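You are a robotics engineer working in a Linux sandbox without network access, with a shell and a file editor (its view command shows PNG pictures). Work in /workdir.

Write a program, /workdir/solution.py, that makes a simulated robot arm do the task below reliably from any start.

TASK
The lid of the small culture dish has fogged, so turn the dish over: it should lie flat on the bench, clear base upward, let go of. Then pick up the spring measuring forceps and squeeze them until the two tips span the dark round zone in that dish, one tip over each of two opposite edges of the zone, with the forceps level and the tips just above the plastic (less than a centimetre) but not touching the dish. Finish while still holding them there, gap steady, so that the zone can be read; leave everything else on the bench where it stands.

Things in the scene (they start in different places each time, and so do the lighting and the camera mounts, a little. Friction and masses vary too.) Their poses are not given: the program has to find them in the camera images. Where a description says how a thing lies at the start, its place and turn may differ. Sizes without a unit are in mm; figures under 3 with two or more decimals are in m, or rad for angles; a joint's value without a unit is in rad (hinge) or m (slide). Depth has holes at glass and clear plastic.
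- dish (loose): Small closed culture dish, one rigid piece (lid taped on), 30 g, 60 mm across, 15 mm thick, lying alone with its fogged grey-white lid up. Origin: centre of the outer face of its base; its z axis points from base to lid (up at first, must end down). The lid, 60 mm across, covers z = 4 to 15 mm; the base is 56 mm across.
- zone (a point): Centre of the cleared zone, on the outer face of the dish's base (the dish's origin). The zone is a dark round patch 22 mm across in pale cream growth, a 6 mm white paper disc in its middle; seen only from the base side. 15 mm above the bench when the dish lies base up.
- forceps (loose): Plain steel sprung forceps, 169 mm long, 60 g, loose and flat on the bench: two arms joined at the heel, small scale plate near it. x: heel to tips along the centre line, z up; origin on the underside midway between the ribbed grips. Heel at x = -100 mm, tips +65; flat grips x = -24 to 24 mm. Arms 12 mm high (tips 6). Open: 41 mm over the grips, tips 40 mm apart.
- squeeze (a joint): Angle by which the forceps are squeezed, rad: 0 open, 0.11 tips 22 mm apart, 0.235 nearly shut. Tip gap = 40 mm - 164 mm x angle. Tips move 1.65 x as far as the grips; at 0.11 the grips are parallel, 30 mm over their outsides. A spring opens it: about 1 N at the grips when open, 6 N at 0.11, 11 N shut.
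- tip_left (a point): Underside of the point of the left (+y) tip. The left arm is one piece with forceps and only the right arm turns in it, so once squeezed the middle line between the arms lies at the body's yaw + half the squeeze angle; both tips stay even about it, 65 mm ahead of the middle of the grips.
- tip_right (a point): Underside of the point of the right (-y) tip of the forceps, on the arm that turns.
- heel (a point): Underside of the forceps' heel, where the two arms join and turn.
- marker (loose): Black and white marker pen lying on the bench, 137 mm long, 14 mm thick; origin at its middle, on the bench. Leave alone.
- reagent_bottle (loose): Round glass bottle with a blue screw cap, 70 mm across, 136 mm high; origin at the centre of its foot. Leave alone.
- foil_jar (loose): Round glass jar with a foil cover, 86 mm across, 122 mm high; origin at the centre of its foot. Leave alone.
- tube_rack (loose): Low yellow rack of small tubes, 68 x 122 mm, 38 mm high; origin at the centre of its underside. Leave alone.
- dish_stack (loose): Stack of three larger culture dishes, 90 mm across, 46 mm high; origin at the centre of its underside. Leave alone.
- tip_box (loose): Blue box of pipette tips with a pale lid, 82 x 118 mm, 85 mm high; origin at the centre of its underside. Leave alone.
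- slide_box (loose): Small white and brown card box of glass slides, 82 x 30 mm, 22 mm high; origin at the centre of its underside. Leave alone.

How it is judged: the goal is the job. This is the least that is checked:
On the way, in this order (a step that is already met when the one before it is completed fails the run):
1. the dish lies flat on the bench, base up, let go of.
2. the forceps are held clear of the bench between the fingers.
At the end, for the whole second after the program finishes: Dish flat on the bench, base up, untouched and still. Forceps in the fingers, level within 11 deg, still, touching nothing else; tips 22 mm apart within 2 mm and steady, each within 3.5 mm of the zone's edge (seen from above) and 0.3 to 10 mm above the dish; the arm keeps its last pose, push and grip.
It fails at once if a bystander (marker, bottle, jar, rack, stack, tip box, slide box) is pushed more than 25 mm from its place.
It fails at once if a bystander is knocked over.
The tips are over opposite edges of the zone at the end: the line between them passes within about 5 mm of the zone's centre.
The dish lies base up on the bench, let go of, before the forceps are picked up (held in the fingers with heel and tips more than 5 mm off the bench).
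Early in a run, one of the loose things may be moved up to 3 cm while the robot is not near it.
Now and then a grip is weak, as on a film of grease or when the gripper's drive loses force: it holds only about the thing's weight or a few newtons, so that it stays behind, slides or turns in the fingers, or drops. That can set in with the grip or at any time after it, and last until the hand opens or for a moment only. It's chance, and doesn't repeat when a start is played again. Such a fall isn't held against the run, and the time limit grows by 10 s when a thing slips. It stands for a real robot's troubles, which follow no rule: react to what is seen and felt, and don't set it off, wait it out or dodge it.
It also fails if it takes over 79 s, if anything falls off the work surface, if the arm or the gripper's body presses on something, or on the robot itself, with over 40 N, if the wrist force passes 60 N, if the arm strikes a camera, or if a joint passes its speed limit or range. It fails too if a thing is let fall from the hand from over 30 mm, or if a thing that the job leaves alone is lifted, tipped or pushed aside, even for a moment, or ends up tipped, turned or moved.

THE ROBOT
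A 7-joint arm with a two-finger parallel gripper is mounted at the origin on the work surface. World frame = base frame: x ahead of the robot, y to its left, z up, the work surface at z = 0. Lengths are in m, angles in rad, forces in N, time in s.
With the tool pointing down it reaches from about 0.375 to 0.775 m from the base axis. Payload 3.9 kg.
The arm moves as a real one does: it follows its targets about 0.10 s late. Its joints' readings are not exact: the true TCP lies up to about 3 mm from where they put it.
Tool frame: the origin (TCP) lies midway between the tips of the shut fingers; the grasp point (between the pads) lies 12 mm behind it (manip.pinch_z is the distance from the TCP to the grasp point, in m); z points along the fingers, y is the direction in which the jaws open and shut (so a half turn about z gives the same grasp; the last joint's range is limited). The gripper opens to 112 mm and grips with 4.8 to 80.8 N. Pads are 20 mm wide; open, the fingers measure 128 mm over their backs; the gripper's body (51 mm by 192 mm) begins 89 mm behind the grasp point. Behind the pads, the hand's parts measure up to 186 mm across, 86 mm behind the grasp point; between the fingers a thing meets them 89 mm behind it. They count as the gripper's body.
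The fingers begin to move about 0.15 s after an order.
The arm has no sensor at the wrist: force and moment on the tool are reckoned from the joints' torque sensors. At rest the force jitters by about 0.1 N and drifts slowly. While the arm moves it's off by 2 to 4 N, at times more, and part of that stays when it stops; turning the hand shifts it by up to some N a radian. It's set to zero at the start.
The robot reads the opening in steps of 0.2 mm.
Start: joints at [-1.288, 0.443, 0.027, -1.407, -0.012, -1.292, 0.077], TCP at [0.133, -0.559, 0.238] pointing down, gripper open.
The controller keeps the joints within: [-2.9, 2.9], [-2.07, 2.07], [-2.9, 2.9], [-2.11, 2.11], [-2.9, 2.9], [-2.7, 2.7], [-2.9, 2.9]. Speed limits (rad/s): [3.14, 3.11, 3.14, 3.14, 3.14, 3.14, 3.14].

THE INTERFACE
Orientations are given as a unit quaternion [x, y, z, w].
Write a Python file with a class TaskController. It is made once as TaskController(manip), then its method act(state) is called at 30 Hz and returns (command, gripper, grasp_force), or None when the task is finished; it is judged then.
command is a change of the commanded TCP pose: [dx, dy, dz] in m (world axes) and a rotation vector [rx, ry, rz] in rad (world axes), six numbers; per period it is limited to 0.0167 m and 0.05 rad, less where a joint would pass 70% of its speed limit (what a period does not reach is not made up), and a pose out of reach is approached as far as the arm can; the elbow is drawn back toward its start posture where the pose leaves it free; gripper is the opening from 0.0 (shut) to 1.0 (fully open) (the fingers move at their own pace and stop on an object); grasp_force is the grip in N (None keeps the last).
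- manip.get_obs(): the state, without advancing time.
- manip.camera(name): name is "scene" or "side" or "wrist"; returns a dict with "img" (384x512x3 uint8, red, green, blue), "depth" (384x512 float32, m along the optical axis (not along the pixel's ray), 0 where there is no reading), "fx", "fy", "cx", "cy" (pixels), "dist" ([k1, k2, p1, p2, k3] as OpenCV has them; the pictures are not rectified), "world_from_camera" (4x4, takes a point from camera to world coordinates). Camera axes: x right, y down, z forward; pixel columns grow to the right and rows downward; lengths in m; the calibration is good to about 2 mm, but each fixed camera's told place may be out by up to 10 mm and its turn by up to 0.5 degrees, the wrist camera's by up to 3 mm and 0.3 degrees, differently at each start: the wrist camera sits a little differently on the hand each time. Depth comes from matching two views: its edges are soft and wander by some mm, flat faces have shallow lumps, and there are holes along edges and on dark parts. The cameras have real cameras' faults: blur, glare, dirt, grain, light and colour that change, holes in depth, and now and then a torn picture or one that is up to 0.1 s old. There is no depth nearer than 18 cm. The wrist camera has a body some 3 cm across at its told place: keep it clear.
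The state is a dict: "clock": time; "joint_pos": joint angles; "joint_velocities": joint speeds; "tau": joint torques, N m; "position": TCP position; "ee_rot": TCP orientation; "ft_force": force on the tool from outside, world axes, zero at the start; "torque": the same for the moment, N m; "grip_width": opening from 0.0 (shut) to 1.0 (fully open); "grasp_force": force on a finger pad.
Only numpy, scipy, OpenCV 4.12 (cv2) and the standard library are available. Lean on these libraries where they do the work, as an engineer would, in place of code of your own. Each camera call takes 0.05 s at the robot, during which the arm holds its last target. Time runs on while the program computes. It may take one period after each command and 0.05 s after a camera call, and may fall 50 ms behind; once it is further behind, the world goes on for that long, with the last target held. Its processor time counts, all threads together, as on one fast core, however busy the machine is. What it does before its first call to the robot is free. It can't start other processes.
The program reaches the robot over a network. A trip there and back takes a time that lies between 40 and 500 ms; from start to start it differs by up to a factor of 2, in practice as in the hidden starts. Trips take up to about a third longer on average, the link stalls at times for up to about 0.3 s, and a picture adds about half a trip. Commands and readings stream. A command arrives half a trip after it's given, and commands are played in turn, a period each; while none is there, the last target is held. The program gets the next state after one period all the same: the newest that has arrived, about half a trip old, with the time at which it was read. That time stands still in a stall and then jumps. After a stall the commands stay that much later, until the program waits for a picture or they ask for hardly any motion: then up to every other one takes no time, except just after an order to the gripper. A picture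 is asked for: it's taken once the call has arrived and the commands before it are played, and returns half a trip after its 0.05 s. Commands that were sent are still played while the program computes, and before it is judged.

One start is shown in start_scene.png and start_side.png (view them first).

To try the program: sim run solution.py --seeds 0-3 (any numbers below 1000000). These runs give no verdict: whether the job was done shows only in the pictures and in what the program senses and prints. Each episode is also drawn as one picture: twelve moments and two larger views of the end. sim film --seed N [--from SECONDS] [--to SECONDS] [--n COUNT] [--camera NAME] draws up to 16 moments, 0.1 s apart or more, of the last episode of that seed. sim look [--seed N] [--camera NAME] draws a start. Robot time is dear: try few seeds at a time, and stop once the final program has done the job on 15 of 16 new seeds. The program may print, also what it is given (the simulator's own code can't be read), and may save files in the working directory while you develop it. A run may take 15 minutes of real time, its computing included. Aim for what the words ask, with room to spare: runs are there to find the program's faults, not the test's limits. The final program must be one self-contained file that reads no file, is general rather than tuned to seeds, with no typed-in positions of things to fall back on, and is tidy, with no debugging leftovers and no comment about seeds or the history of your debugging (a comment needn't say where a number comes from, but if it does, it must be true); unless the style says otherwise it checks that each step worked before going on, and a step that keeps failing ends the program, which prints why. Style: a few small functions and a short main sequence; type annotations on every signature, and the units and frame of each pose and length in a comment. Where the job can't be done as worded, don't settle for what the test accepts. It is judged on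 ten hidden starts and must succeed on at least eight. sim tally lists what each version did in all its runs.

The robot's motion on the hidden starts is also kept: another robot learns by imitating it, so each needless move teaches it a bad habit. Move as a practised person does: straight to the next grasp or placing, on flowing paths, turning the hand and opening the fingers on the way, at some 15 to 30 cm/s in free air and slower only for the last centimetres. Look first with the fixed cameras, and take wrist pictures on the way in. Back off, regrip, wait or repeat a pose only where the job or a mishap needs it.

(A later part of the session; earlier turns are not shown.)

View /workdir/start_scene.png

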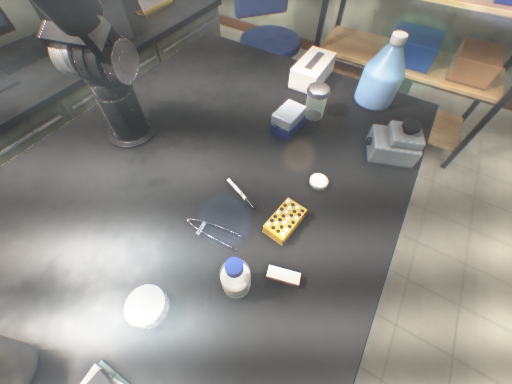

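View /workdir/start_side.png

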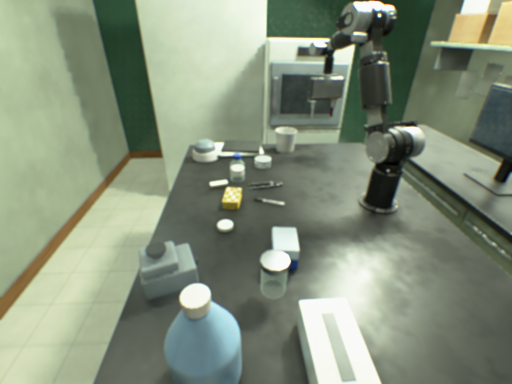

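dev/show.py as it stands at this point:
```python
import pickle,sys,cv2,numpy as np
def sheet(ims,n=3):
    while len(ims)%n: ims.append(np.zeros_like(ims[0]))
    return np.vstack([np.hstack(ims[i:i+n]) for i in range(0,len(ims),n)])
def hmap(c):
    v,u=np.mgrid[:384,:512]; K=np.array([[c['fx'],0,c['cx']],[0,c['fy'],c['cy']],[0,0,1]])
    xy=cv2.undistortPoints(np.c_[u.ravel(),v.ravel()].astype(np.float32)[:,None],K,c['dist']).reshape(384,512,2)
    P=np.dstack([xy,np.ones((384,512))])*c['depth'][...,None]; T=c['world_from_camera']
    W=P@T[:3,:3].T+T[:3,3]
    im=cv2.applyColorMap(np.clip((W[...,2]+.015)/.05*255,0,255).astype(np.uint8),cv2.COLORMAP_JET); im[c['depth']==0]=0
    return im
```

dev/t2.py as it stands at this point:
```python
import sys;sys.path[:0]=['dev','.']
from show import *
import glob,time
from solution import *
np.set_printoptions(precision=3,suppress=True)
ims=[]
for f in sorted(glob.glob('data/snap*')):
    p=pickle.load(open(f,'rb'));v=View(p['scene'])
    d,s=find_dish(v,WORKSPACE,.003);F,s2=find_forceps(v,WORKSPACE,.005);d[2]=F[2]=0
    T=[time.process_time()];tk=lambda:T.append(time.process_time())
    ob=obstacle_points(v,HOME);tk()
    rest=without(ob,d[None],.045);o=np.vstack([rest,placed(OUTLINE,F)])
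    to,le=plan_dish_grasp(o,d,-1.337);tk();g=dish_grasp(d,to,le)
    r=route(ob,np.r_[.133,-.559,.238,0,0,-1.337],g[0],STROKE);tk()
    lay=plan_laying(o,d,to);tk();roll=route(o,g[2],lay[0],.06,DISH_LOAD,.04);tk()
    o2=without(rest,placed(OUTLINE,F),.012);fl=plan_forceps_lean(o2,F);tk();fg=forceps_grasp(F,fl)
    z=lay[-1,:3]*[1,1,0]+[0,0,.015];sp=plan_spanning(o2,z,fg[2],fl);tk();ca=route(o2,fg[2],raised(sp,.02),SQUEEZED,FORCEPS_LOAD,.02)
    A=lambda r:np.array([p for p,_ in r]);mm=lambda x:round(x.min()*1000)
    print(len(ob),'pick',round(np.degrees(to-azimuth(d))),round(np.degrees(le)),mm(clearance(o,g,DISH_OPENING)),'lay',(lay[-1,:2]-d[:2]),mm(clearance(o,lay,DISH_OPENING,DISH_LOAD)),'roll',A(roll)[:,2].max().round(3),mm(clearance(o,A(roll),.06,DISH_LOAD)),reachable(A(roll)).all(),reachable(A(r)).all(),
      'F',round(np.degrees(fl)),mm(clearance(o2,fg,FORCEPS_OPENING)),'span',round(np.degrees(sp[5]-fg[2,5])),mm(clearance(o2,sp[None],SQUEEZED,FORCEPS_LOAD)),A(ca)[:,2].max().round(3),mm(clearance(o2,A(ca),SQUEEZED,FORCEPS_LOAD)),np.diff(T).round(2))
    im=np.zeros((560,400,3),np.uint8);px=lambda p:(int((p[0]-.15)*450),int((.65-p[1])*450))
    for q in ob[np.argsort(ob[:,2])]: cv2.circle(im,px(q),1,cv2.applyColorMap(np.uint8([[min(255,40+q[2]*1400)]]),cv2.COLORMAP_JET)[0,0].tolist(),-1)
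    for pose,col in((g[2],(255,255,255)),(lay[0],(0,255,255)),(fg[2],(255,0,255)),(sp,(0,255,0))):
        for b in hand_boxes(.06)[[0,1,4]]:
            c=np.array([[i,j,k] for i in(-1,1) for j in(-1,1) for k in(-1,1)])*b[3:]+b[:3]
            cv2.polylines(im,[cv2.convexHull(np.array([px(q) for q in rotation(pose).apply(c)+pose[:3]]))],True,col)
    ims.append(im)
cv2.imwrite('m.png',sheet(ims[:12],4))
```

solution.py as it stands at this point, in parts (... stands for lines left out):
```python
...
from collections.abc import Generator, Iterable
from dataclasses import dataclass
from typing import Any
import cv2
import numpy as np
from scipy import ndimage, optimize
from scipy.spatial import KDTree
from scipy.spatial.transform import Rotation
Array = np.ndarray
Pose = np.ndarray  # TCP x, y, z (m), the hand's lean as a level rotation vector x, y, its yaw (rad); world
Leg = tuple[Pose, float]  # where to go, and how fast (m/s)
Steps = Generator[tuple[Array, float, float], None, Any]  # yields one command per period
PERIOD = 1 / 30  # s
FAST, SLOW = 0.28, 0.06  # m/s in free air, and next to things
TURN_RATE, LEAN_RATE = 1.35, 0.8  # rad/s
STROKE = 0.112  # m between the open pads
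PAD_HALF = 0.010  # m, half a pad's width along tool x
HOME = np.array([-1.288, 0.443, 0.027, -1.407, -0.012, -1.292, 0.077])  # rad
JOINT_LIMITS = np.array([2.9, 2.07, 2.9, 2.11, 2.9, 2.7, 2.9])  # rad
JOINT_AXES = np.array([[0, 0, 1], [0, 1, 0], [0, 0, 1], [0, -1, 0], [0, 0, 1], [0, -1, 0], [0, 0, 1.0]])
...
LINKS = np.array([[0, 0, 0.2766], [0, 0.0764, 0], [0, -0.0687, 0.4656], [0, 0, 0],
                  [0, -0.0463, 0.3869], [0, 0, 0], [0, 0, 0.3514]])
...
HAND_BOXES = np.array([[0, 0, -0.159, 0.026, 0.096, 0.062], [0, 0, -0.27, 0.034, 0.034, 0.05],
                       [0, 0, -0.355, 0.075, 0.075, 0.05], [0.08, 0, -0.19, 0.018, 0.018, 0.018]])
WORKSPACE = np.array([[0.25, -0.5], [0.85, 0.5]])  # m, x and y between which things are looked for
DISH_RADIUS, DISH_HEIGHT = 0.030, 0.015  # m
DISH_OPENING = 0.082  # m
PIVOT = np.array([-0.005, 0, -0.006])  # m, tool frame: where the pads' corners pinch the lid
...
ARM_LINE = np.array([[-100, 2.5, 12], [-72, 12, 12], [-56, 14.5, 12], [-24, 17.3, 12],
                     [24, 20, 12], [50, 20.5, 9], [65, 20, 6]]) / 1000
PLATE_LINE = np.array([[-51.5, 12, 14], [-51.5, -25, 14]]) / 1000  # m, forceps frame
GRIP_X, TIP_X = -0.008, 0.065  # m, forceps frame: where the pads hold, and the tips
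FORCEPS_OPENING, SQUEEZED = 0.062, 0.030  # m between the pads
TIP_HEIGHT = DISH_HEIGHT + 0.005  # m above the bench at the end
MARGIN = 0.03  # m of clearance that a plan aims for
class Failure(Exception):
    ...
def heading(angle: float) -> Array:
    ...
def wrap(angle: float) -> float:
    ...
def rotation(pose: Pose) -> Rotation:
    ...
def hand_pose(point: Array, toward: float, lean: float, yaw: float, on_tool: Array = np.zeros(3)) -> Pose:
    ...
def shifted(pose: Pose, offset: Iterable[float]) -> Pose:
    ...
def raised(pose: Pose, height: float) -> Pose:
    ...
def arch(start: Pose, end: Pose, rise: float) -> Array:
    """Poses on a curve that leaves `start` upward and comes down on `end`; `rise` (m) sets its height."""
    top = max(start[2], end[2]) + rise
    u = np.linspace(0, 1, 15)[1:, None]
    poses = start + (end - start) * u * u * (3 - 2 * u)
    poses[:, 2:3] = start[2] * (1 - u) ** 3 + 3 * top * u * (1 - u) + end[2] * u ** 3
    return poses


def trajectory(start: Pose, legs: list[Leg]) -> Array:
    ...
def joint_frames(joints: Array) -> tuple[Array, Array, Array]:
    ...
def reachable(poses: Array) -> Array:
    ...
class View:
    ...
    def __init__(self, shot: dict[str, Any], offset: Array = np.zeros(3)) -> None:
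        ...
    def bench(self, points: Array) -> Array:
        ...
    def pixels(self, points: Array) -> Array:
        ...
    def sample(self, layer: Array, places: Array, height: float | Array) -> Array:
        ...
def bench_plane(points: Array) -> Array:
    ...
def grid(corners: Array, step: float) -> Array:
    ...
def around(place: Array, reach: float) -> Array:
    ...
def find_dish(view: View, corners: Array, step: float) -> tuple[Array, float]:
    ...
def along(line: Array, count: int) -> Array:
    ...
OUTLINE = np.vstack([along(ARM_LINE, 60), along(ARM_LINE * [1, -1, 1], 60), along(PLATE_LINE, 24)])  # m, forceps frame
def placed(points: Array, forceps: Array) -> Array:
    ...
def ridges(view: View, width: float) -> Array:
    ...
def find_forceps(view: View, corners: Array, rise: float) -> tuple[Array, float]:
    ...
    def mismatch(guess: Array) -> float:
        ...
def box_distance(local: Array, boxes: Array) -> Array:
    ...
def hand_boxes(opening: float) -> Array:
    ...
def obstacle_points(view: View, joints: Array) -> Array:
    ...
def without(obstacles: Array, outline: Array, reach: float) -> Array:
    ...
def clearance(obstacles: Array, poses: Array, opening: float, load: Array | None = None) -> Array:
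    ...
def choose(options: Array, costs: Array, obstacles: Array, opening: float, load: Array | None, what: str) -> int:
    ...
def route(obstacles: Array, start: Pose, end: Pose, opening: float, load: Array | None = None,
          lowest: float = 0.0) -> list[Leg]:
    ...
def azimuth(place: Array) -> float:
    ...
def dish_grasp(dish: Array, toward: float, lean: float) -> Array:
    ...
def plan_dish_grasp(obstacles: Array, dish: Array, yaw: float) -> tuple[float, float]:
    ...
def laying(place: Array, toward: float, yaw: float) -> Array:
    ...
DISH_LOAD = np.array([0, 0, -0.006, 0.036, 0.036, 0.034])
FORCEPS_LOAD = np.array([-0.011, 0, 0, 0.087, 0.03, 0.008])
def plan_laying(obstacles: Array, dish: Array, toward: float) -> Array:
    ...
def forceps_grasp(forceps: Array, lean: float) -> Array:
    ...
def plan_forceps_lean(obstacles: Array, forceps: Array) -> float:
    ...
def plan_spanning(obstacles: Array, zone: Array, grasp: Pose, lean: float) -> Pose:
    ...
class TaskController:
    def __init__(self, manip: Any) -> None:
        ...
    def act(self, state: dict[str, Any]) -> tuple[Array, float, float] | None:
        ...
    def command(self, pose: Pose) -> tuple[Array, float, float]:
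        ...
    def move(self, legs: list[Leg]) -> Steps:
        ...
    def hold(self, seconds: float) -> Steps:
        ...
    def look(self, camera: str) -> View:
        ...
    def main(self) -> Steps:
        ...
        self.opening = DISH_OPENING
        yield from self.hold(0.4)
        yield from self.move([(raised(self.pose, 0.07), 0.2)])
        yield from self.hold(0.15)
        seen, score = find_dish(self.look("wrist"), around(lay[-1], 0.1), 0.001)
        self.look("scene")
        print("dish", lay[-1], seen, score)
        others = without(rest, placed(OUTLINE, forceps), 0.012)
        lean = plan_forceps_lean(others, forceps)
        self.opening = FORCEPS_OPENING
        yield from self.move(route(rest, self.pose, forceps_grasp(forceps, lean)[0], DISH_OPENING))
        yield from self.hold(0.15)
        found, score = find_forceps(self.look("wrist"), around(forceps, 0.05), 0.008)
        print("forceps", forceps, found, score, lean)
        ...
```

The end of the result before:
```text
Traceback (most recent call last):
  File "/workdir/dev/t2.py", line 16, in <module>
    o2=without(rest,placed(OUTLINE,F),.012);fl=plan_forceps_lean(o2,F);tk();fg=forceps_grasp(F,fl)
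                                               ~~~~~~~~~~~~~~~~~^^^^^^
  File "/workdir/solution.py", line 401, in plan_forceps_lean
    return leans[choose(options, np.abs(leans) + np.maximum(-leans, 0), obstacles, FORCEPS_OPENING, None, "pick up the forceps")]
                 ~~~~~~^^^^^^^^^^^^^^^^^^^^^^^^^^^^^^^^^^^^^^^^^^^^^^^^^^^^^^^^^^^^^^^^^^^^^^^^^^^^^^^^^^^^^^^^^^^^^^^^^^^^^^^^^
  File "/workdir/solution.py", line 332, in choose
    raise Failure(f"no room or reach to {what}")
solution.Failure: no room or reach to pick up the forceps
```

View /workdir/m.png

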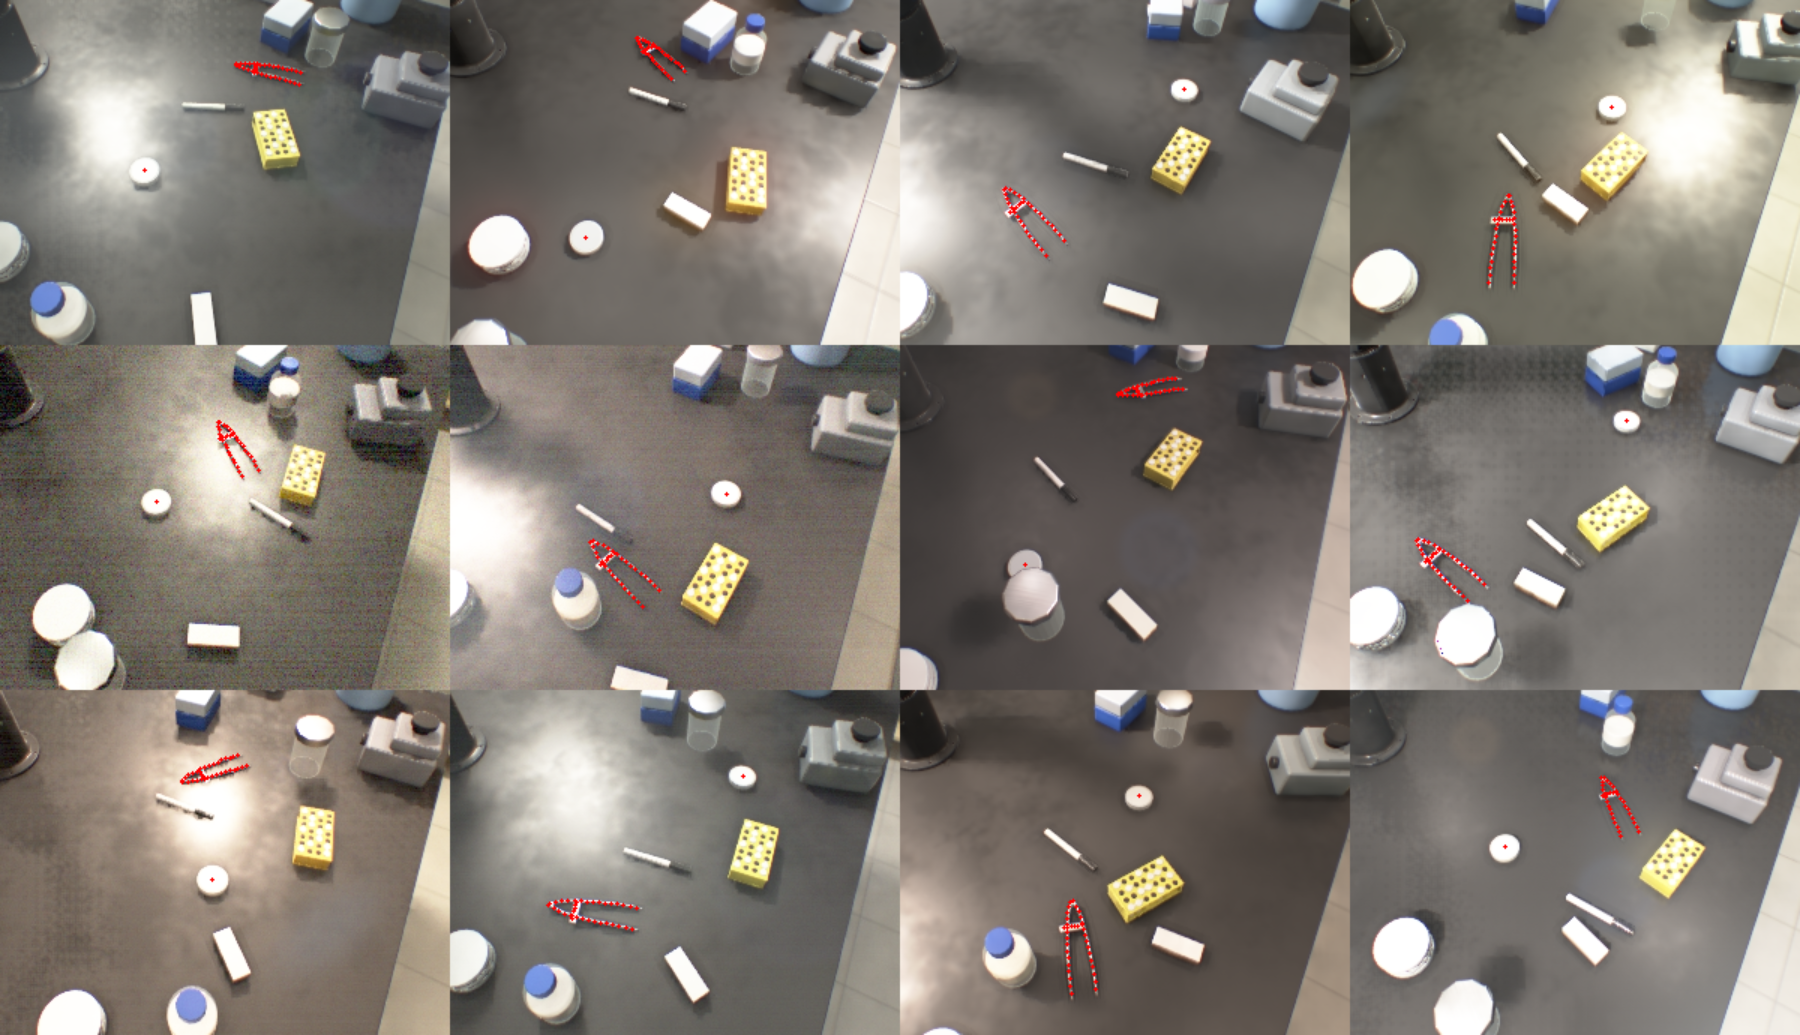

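```bash
cd /workdir; sed -i 's/forceps), 0.012)/forceps), 0.022)/' solution.py; sed -i 's/F),.012)/F),.022)/' dev/t2.py; OPENBLAS_NUM_THREADS=1 python3 dev/t2.py
```

View /workdir/m.png

```text
7075 pick -80 60 30 lay [0.035 0.005] 30 roll 0.075 30 True False F 0 16 span 20 30 0.083 30 [0.03 0.01 0.   0.02 0.   0.01 0.01]
7217 pick -80 60 30 lay [0.001 0.04 ] 30 roll 0.075 30 True True F 0 14 span 0 30 0.098 30 [0.03 0.01 0.   0.02 0.   0.01 0.01]
7366 pick -60 52 30 lay [-0.039 -0.032] 30 roll 0.105 30 True False F 0 30 span 0 30 0.069 30 [0.03 0.02 0.   0.01 0.   0.01 0.01]
7433 pick -70 60 30 lay [-0.038  0.039] 27 roll 0.09 27 True False F 0 30 span -30 28 0.128 30 [0.03 0.01 0.   0.01 0.   0.01 0.01]
7301 pick -80 60 30 lay [-0.     0.005] 30 roll 0.075 30 True False F 0 30 span -40 30 0.054 30 [0.03 0.01 0.   0.02 0.   0.01 0.01]
Traceback (most recent call last):
  File "/workdir/dev/t2.py", line 16, in <module>
    o2=without(rest,placed(OUTLINE,F),.022);fl=plan_forceps_lean(o2,F);tk();fg=forceps_grasp(F,fl)
                                               ~~~~~~~~~~~~~~~~~^^^^^^
  File "/workdir/solution.py", line 401, in plan_forceps_lean
    return leans[choose(options, np.abs(leans) + np.maximum(-leans, 0), obstacles, FORCEPS_OPENING, None, "pick up the forceps")]
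                 ~~~~~~^^^^^^^^^^^^^^^^^^^^^^^^^^^^^^^^^^^^^^^^^^^^^^^^^^^^^^^^^^^^^^^^^^^^^^^^^^^^^^^^^^^^^^^^^^^^^^^^^^^^^^^^^
  File "/workdir/solution.py", line 332, in choose
    raise Failure(f"no room or reach to {what}")
solution.Failure: no room or reach to pick up the forceps
```

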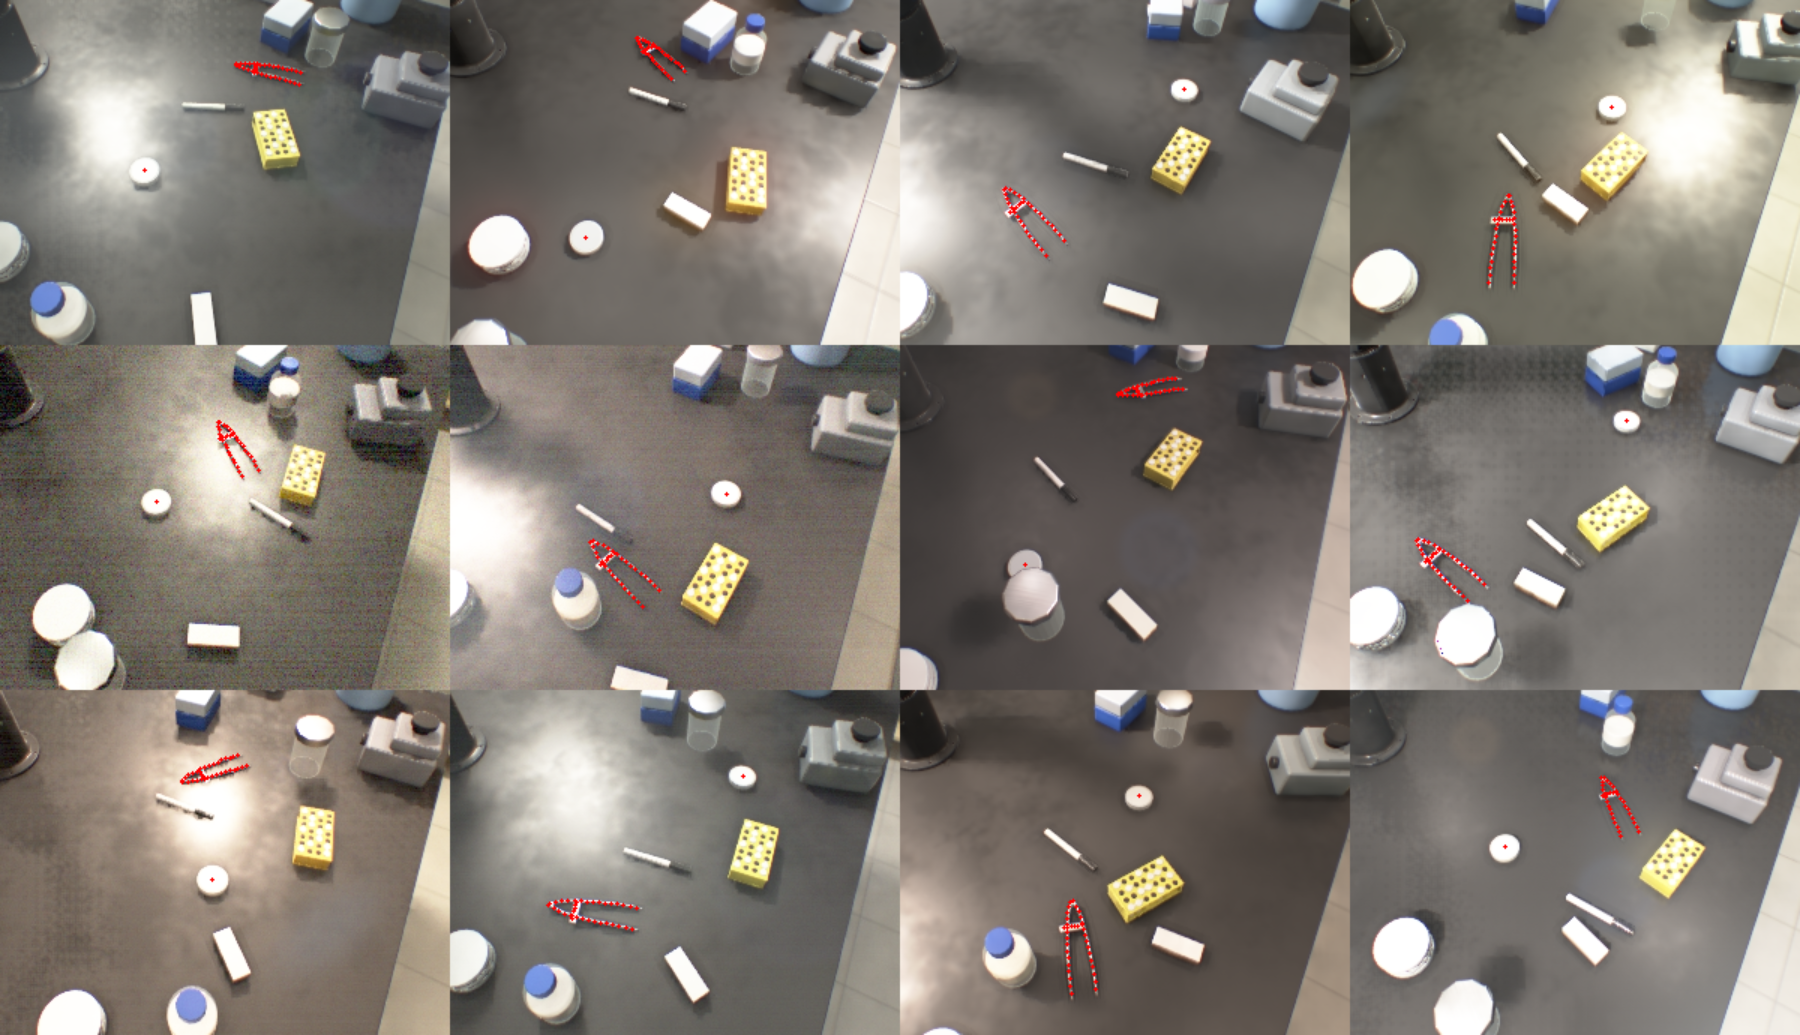

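```bash
cd /workdir; python3 - <<'E'
s=open('dev/t2.py').read()
s=s.replace(";fl=plan_forceps_lean(o2,F);tk()","""
    print([(l,round(1000*clearance(o2,forceps_grasp(F,np.radians(l)),FORCEPS_OPENING).min()),int(reachable(forceps_grasp(F,np.radians(l))).all())) for l in range(-60,61,15)])
    try: fl=plan_forceps_lean(o2,F)
    except Failure: fl=0
    tk()""").replace("reachable(A(r)).all()","''.join(str(int(x)) for x in reachable(A(r)))")
open('dev/t2.py','w').write(s)
E
OPENBLAS_NUM_THREADS=1 python3 dev/t2.py
```

View /workdir/m.png

```text
[(-60, 0, 0), (-45, 0, 0), (-30, 0, 1), (-15, 9, 1), (0, 16, 1), (15, 16, 1), (30, 16, 0), (45, 18, 0), (60, 24, 0)]
7075 pick -80 60 30 lay [0.035 0.005] 30 roll 0.075 30 True 11111000000111 F 0 16 span 20 30 0.083 30 [0.03 0.01 0.   0.01 0.   0.04 0.01]
[(-60, 0, 1), (-45, 0, 1), (-30, 0, 1), (-15, 7, 1), (0, 14, 1), (15, 21, 0), (30, 21, 0), (45, 21, 0), (60, 21, 0)]
7217 pick -80 60 30 lay [0.001 0.04 ] 30 roll 0.075 30 True 11111111111111 F 0 14 span 0 30 0.098 30 [0.03 0.01 0.   0.02 0.   0.04 0.01]
[(-60, 0, 0), (-45, 30, 1), (-30, 30, 1), (-15, 30, 1), (0, 30, 1), (15, 30, 0), (30, 30, 0), (45, 30, 0), (60, 30, 0)]
7366 pick -60 52 30 lay [-0.039 -0.032] 30 roll 0.105 30 True 11110000000111 F 0 30 span 0 30 0.069 30 [0.02 0.02 0.   0.01 0.   0.04 0.01]
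[(-60, 0, 0), (-45, 0, 0), (-30, 4, 1), (-15, 20, 1), (0, 30, 1), (15, 30, 1), (30, 30, 0), (45, 30, 0), (60, 15, 0)]
7433 pick -70 60 30 lay [-0.038  0.039] 27 roll 0.09 27 True 11110000001111 F 0 30 span -30 28 0.128 30 [0.03 0.01 0.   0.01 0.   0.05 0.01]
[(-60, 0, 1), (-45, 24, 1), (-30, 30, 1), (-15, 30, 1), (0, 30, 1), (15, 30, 1), (30, 28, 0), (45, 28, 0), (60, 24, 0)]
7301 pick -80 60 30 lay [-0.     0.005] 30 roll 0.075 30 True 11111000000111 F 0 30 span -40 30 0.054 30 [0.03 0.01 0.   0.02 0.   0.05 0.01]
[(-60, 0, 0), (-45, 19, 0), (-30, 3, 1), (-15, 0, 1), (0, 0, 1), (15, 0, 0), (30, 0, 0), (45, 7, 0), (60, 8, 0)]
7138 pick -80 52 30 lay [-0.001  0.005] 30 roll 0.06 30 True 11111000111111 F 0 0 span 0 30 0.217 19 [0.03 0.01 0.   0.01 0.   0.05 0.01]
[(-60, 0, 0), (-45, 0, 0), (-30, 3, 1), (-15, 30, 1), (0, 25, 1), (15, 26, 0), (30, 30, 0), (45, 30, 0), (60, 30, 0)]
7328 pick -80 60 8 lay [0.108 0.109] 30 roll 0.225 5 True 11111111111111 F 0 25 span -30 27 0.083 30 [0.03 0.02 0.   0.02 0.   0.04 0.01]
[(-60, 0, 0), (-45, 0, 1), (-30, 8, 1), (-15, 29, 1), (0, 30, 1), (15, 30, 0), (30, 30, 0), (45, 30, 0), (60, 30, 0)]
7538 pick 80 60 30 lay [-0.034 -0.075] 30 roll 0.21 29 True 11111111111111 F 0 30 span 0 30 0.069 30 [0.03 0.02 0.   0.01 0.   0.05 0.01]
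[(-60, 0, 1), (-45, 2, 1), (-30, 26, 1), (-15, 30, 1), (0, 30, 1), (15, 30, 0), (30, 30, 0), (45, 30, 0), (60, 22, 0)]
7010 pick -60 60 30 lay [-0.002  0.04 ] 28 roll 0.075 28 True 11111000000111 F 0 30 span 0 30 0.172 30 [0.03 0.01 0.   0.02 0.   0.05 0.01]
[(-60, 20, 0), (-45, 30, 1), (-30, 30, 1), (-15, 30, 1), (0, 23, 1), (15, 20, 1), (30, 20, 0), (45, 23, 0), (60, 24, 0)]
7018 pick 90 60 29 lay [-0.068 -0.075] 30 roll 0.195 30 True 11111111111111 F -10 28 span 0 28 0.07 30 [0.03 0.01 0.   0.01 0.   0.05 0.01]
[(-60, 20, 0), (-45, 10, 0), (-30, 0, 1), (-15, 0, 1), (0, 0, 1), (15, 0, 1), (30, 2, 0), (45, 21, 0), (60, 0, 0)]
6874 pick 80 60 27 lay [ 0.    -0.005] 26 roll 0.075 30 True 11111111111111 F 0 0 span 0 30 0.217 19 [0.03 0.02 0.   0.02 0.   0.05 0.01]
[(-60, 0, 0), (-45, 25, 1), (-30, 30, 1), (-15, 30, 1), (0, 30, 1), (15, 30, 1), (30, 30, 1), (45, 8, 0), (60, 0, 0)]
7606 pick -110 60 30 lay [0.003 0.004] 30 roll 0.075 30 True 11111111111111 F 0 30 span -40 30 0.054 30 [0.03 0.02 0.   0.02 0.   0.05 0.01]
```

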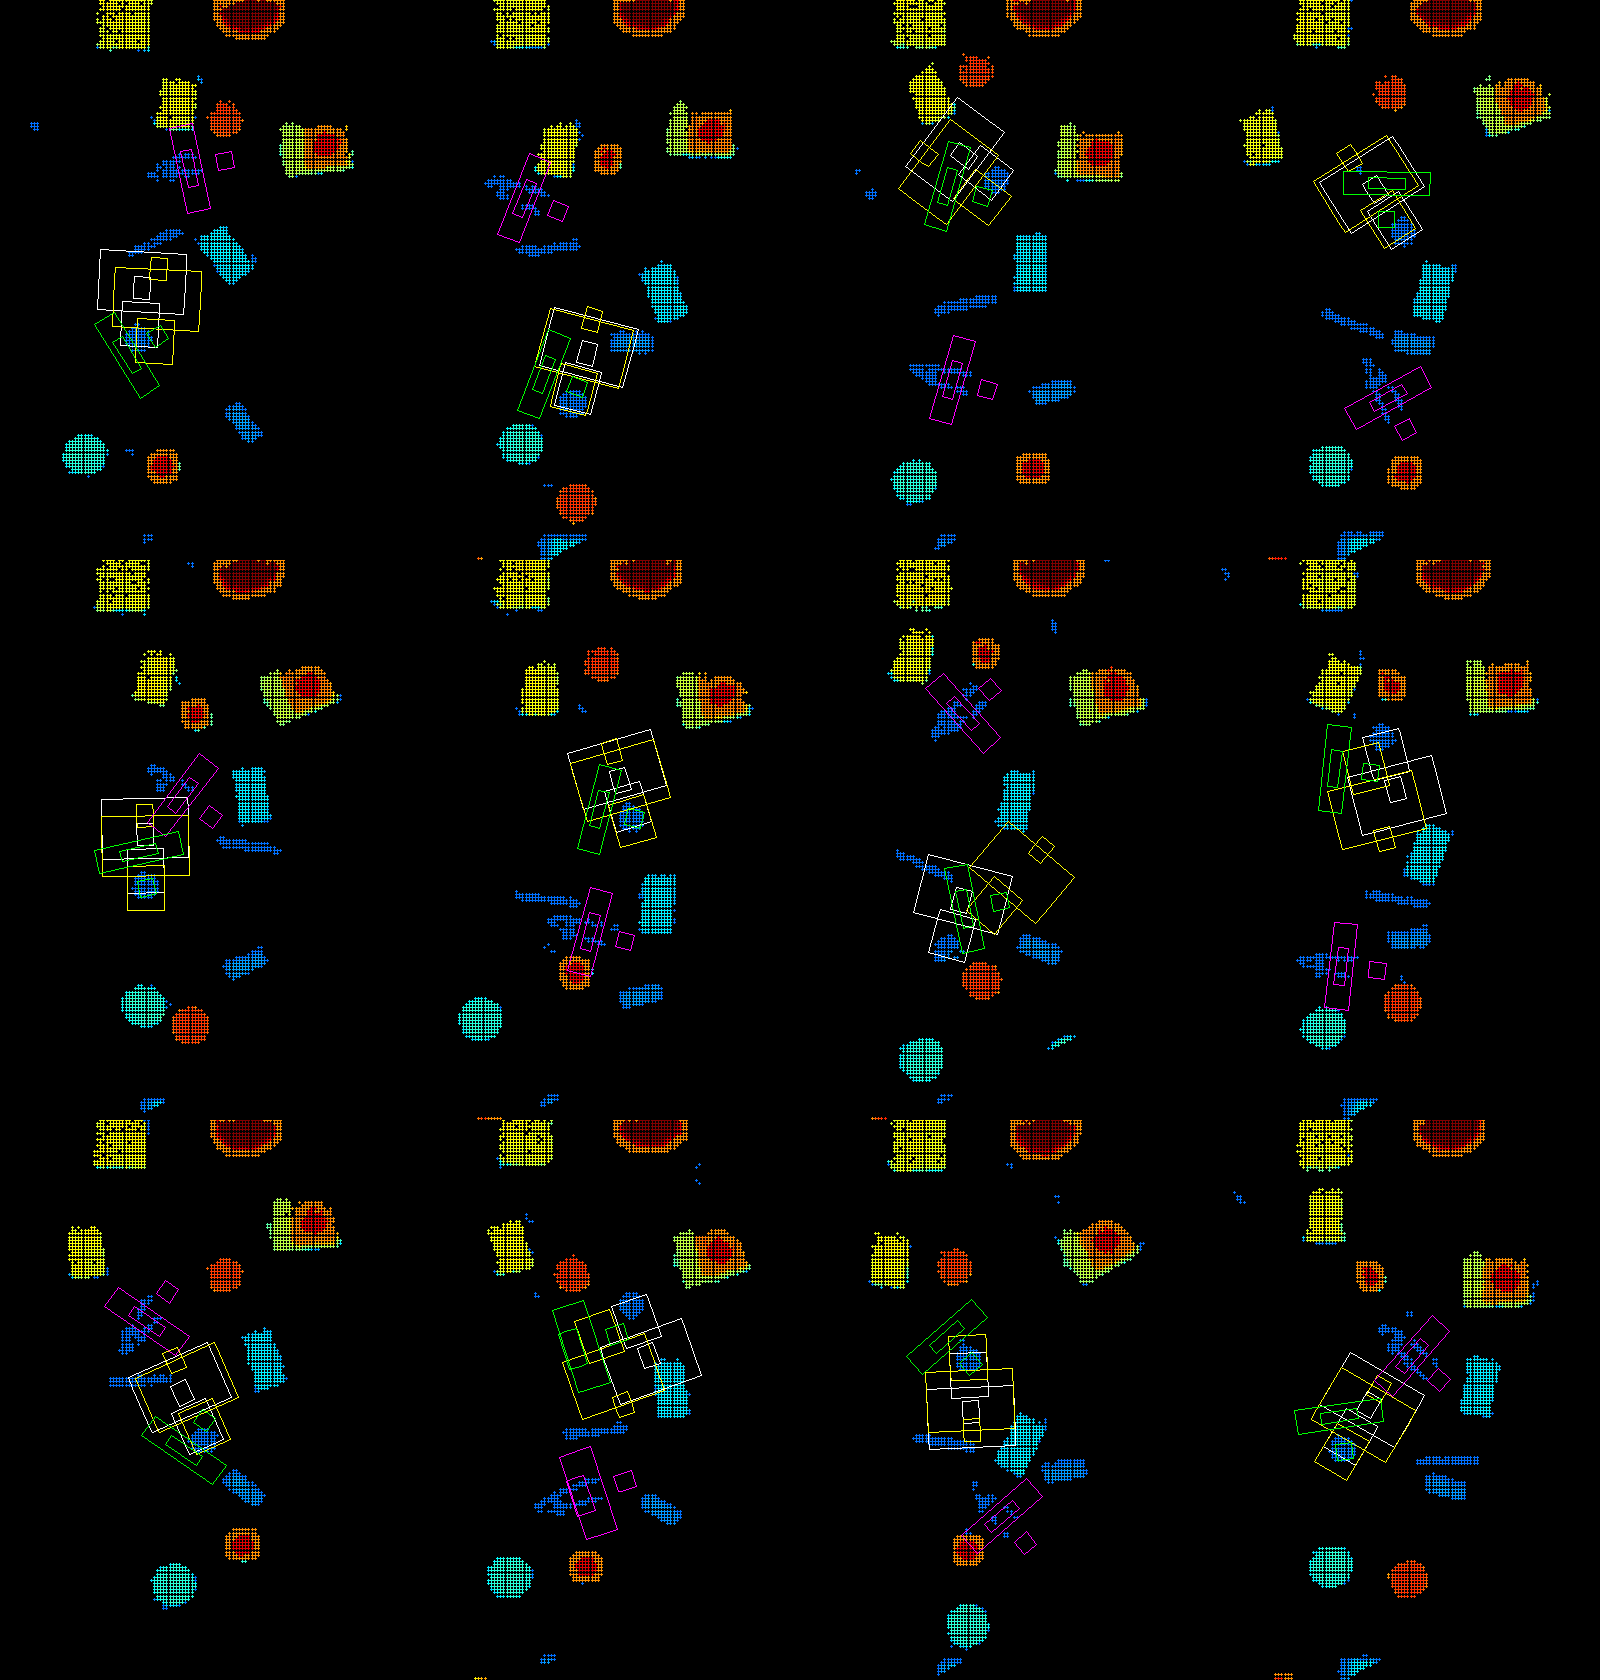

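```bash
cd /workdir; python3 - <<'E'
s=open('solution.py').read()
s=s.replace('''    poses = start + (end - start) * u * u * (3 - 2 * u)
''','''    share, swing = u * u * (3 - 2 * u), azimuth(end) - azimuth(start)
    poses = start + (swung(end, -swing) - start) * share
    poses = np.array([swung(pose, angle) for pose, angle in zip(poses, swing * share[:, 0])])
''').replace('''def arch(''','''def swung(pose: Pose, angle: float) -> Pose:
    """The pose turned about the robot's base axis."""
    turn = Rotation.from_rotvec([0, 0, angle])
    return np.r_[turn.apply(pose[:3]), turn.apply(pose[3:]) + [0, 0, angle]]


def arch(''')
open('solution.py','w').write(s)
E
cat > dev/go.sh <<'E'
cd /workdir; cat solution.py dev/tail.py > dev/rec.py; sim run dev/rec.py --seeds $1
E
cat > dev/pics.py <<'E'
import sys;sys.path[:0]=['dev','.']
from show import *
log,pics=pickle.load(open(sys.argv[1],'rb'))
ims=[]
for n,c,o in pics:
    if n=='wrist' or len(sys.argv)>2:
        a=c['img'][...,::-1].copy();cv2.putText(a,'%.1f'%o['clock'],(5,378),0,.7,(0,0,255));ims+=[a,hmap(c)]
cv2.imwrite('m.png',sheet(ims,4))
E
sh dev/go.sh 5
```

```text
seed 5: ran (21.97 s, 0.62 s of it while the program computed)
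  peaks (forces smoothed over 0.04 s; joint_speed as a share of its limit): {'wrist_N': 36.02, 'joint_speed': 0.46}
  printed:
    dish [ 0.4745 -0.0765  0.    ] [ 0.49   -0.0895  0.0008] 0.8404462337493896 -1.556110264483437 1.0471975511965976
    width 0.058957359500446026 14.998299493454397
    width 0.05916717216770741 5.001252498223039
    dish [ 0.4744 -0.0715  0.0048  0.      0.      1.5855] [ 0.4778 -0.0763 -0.0027] 0.9336444735527039
    forceps [0.5624 0.1223 0.     5.6287] [ 0.5664  0.1227 -0.0027  5.6322] 0.3268907070159912 0.0
    width 0.0304228367528992 19.95981550309807
    width 0.030213024085637825 5.79674519598484
    /workdir/data/run_213735865.pkl
seed 5 drawn, picture: /workdir/pics/film_14_5.png
1 run
```

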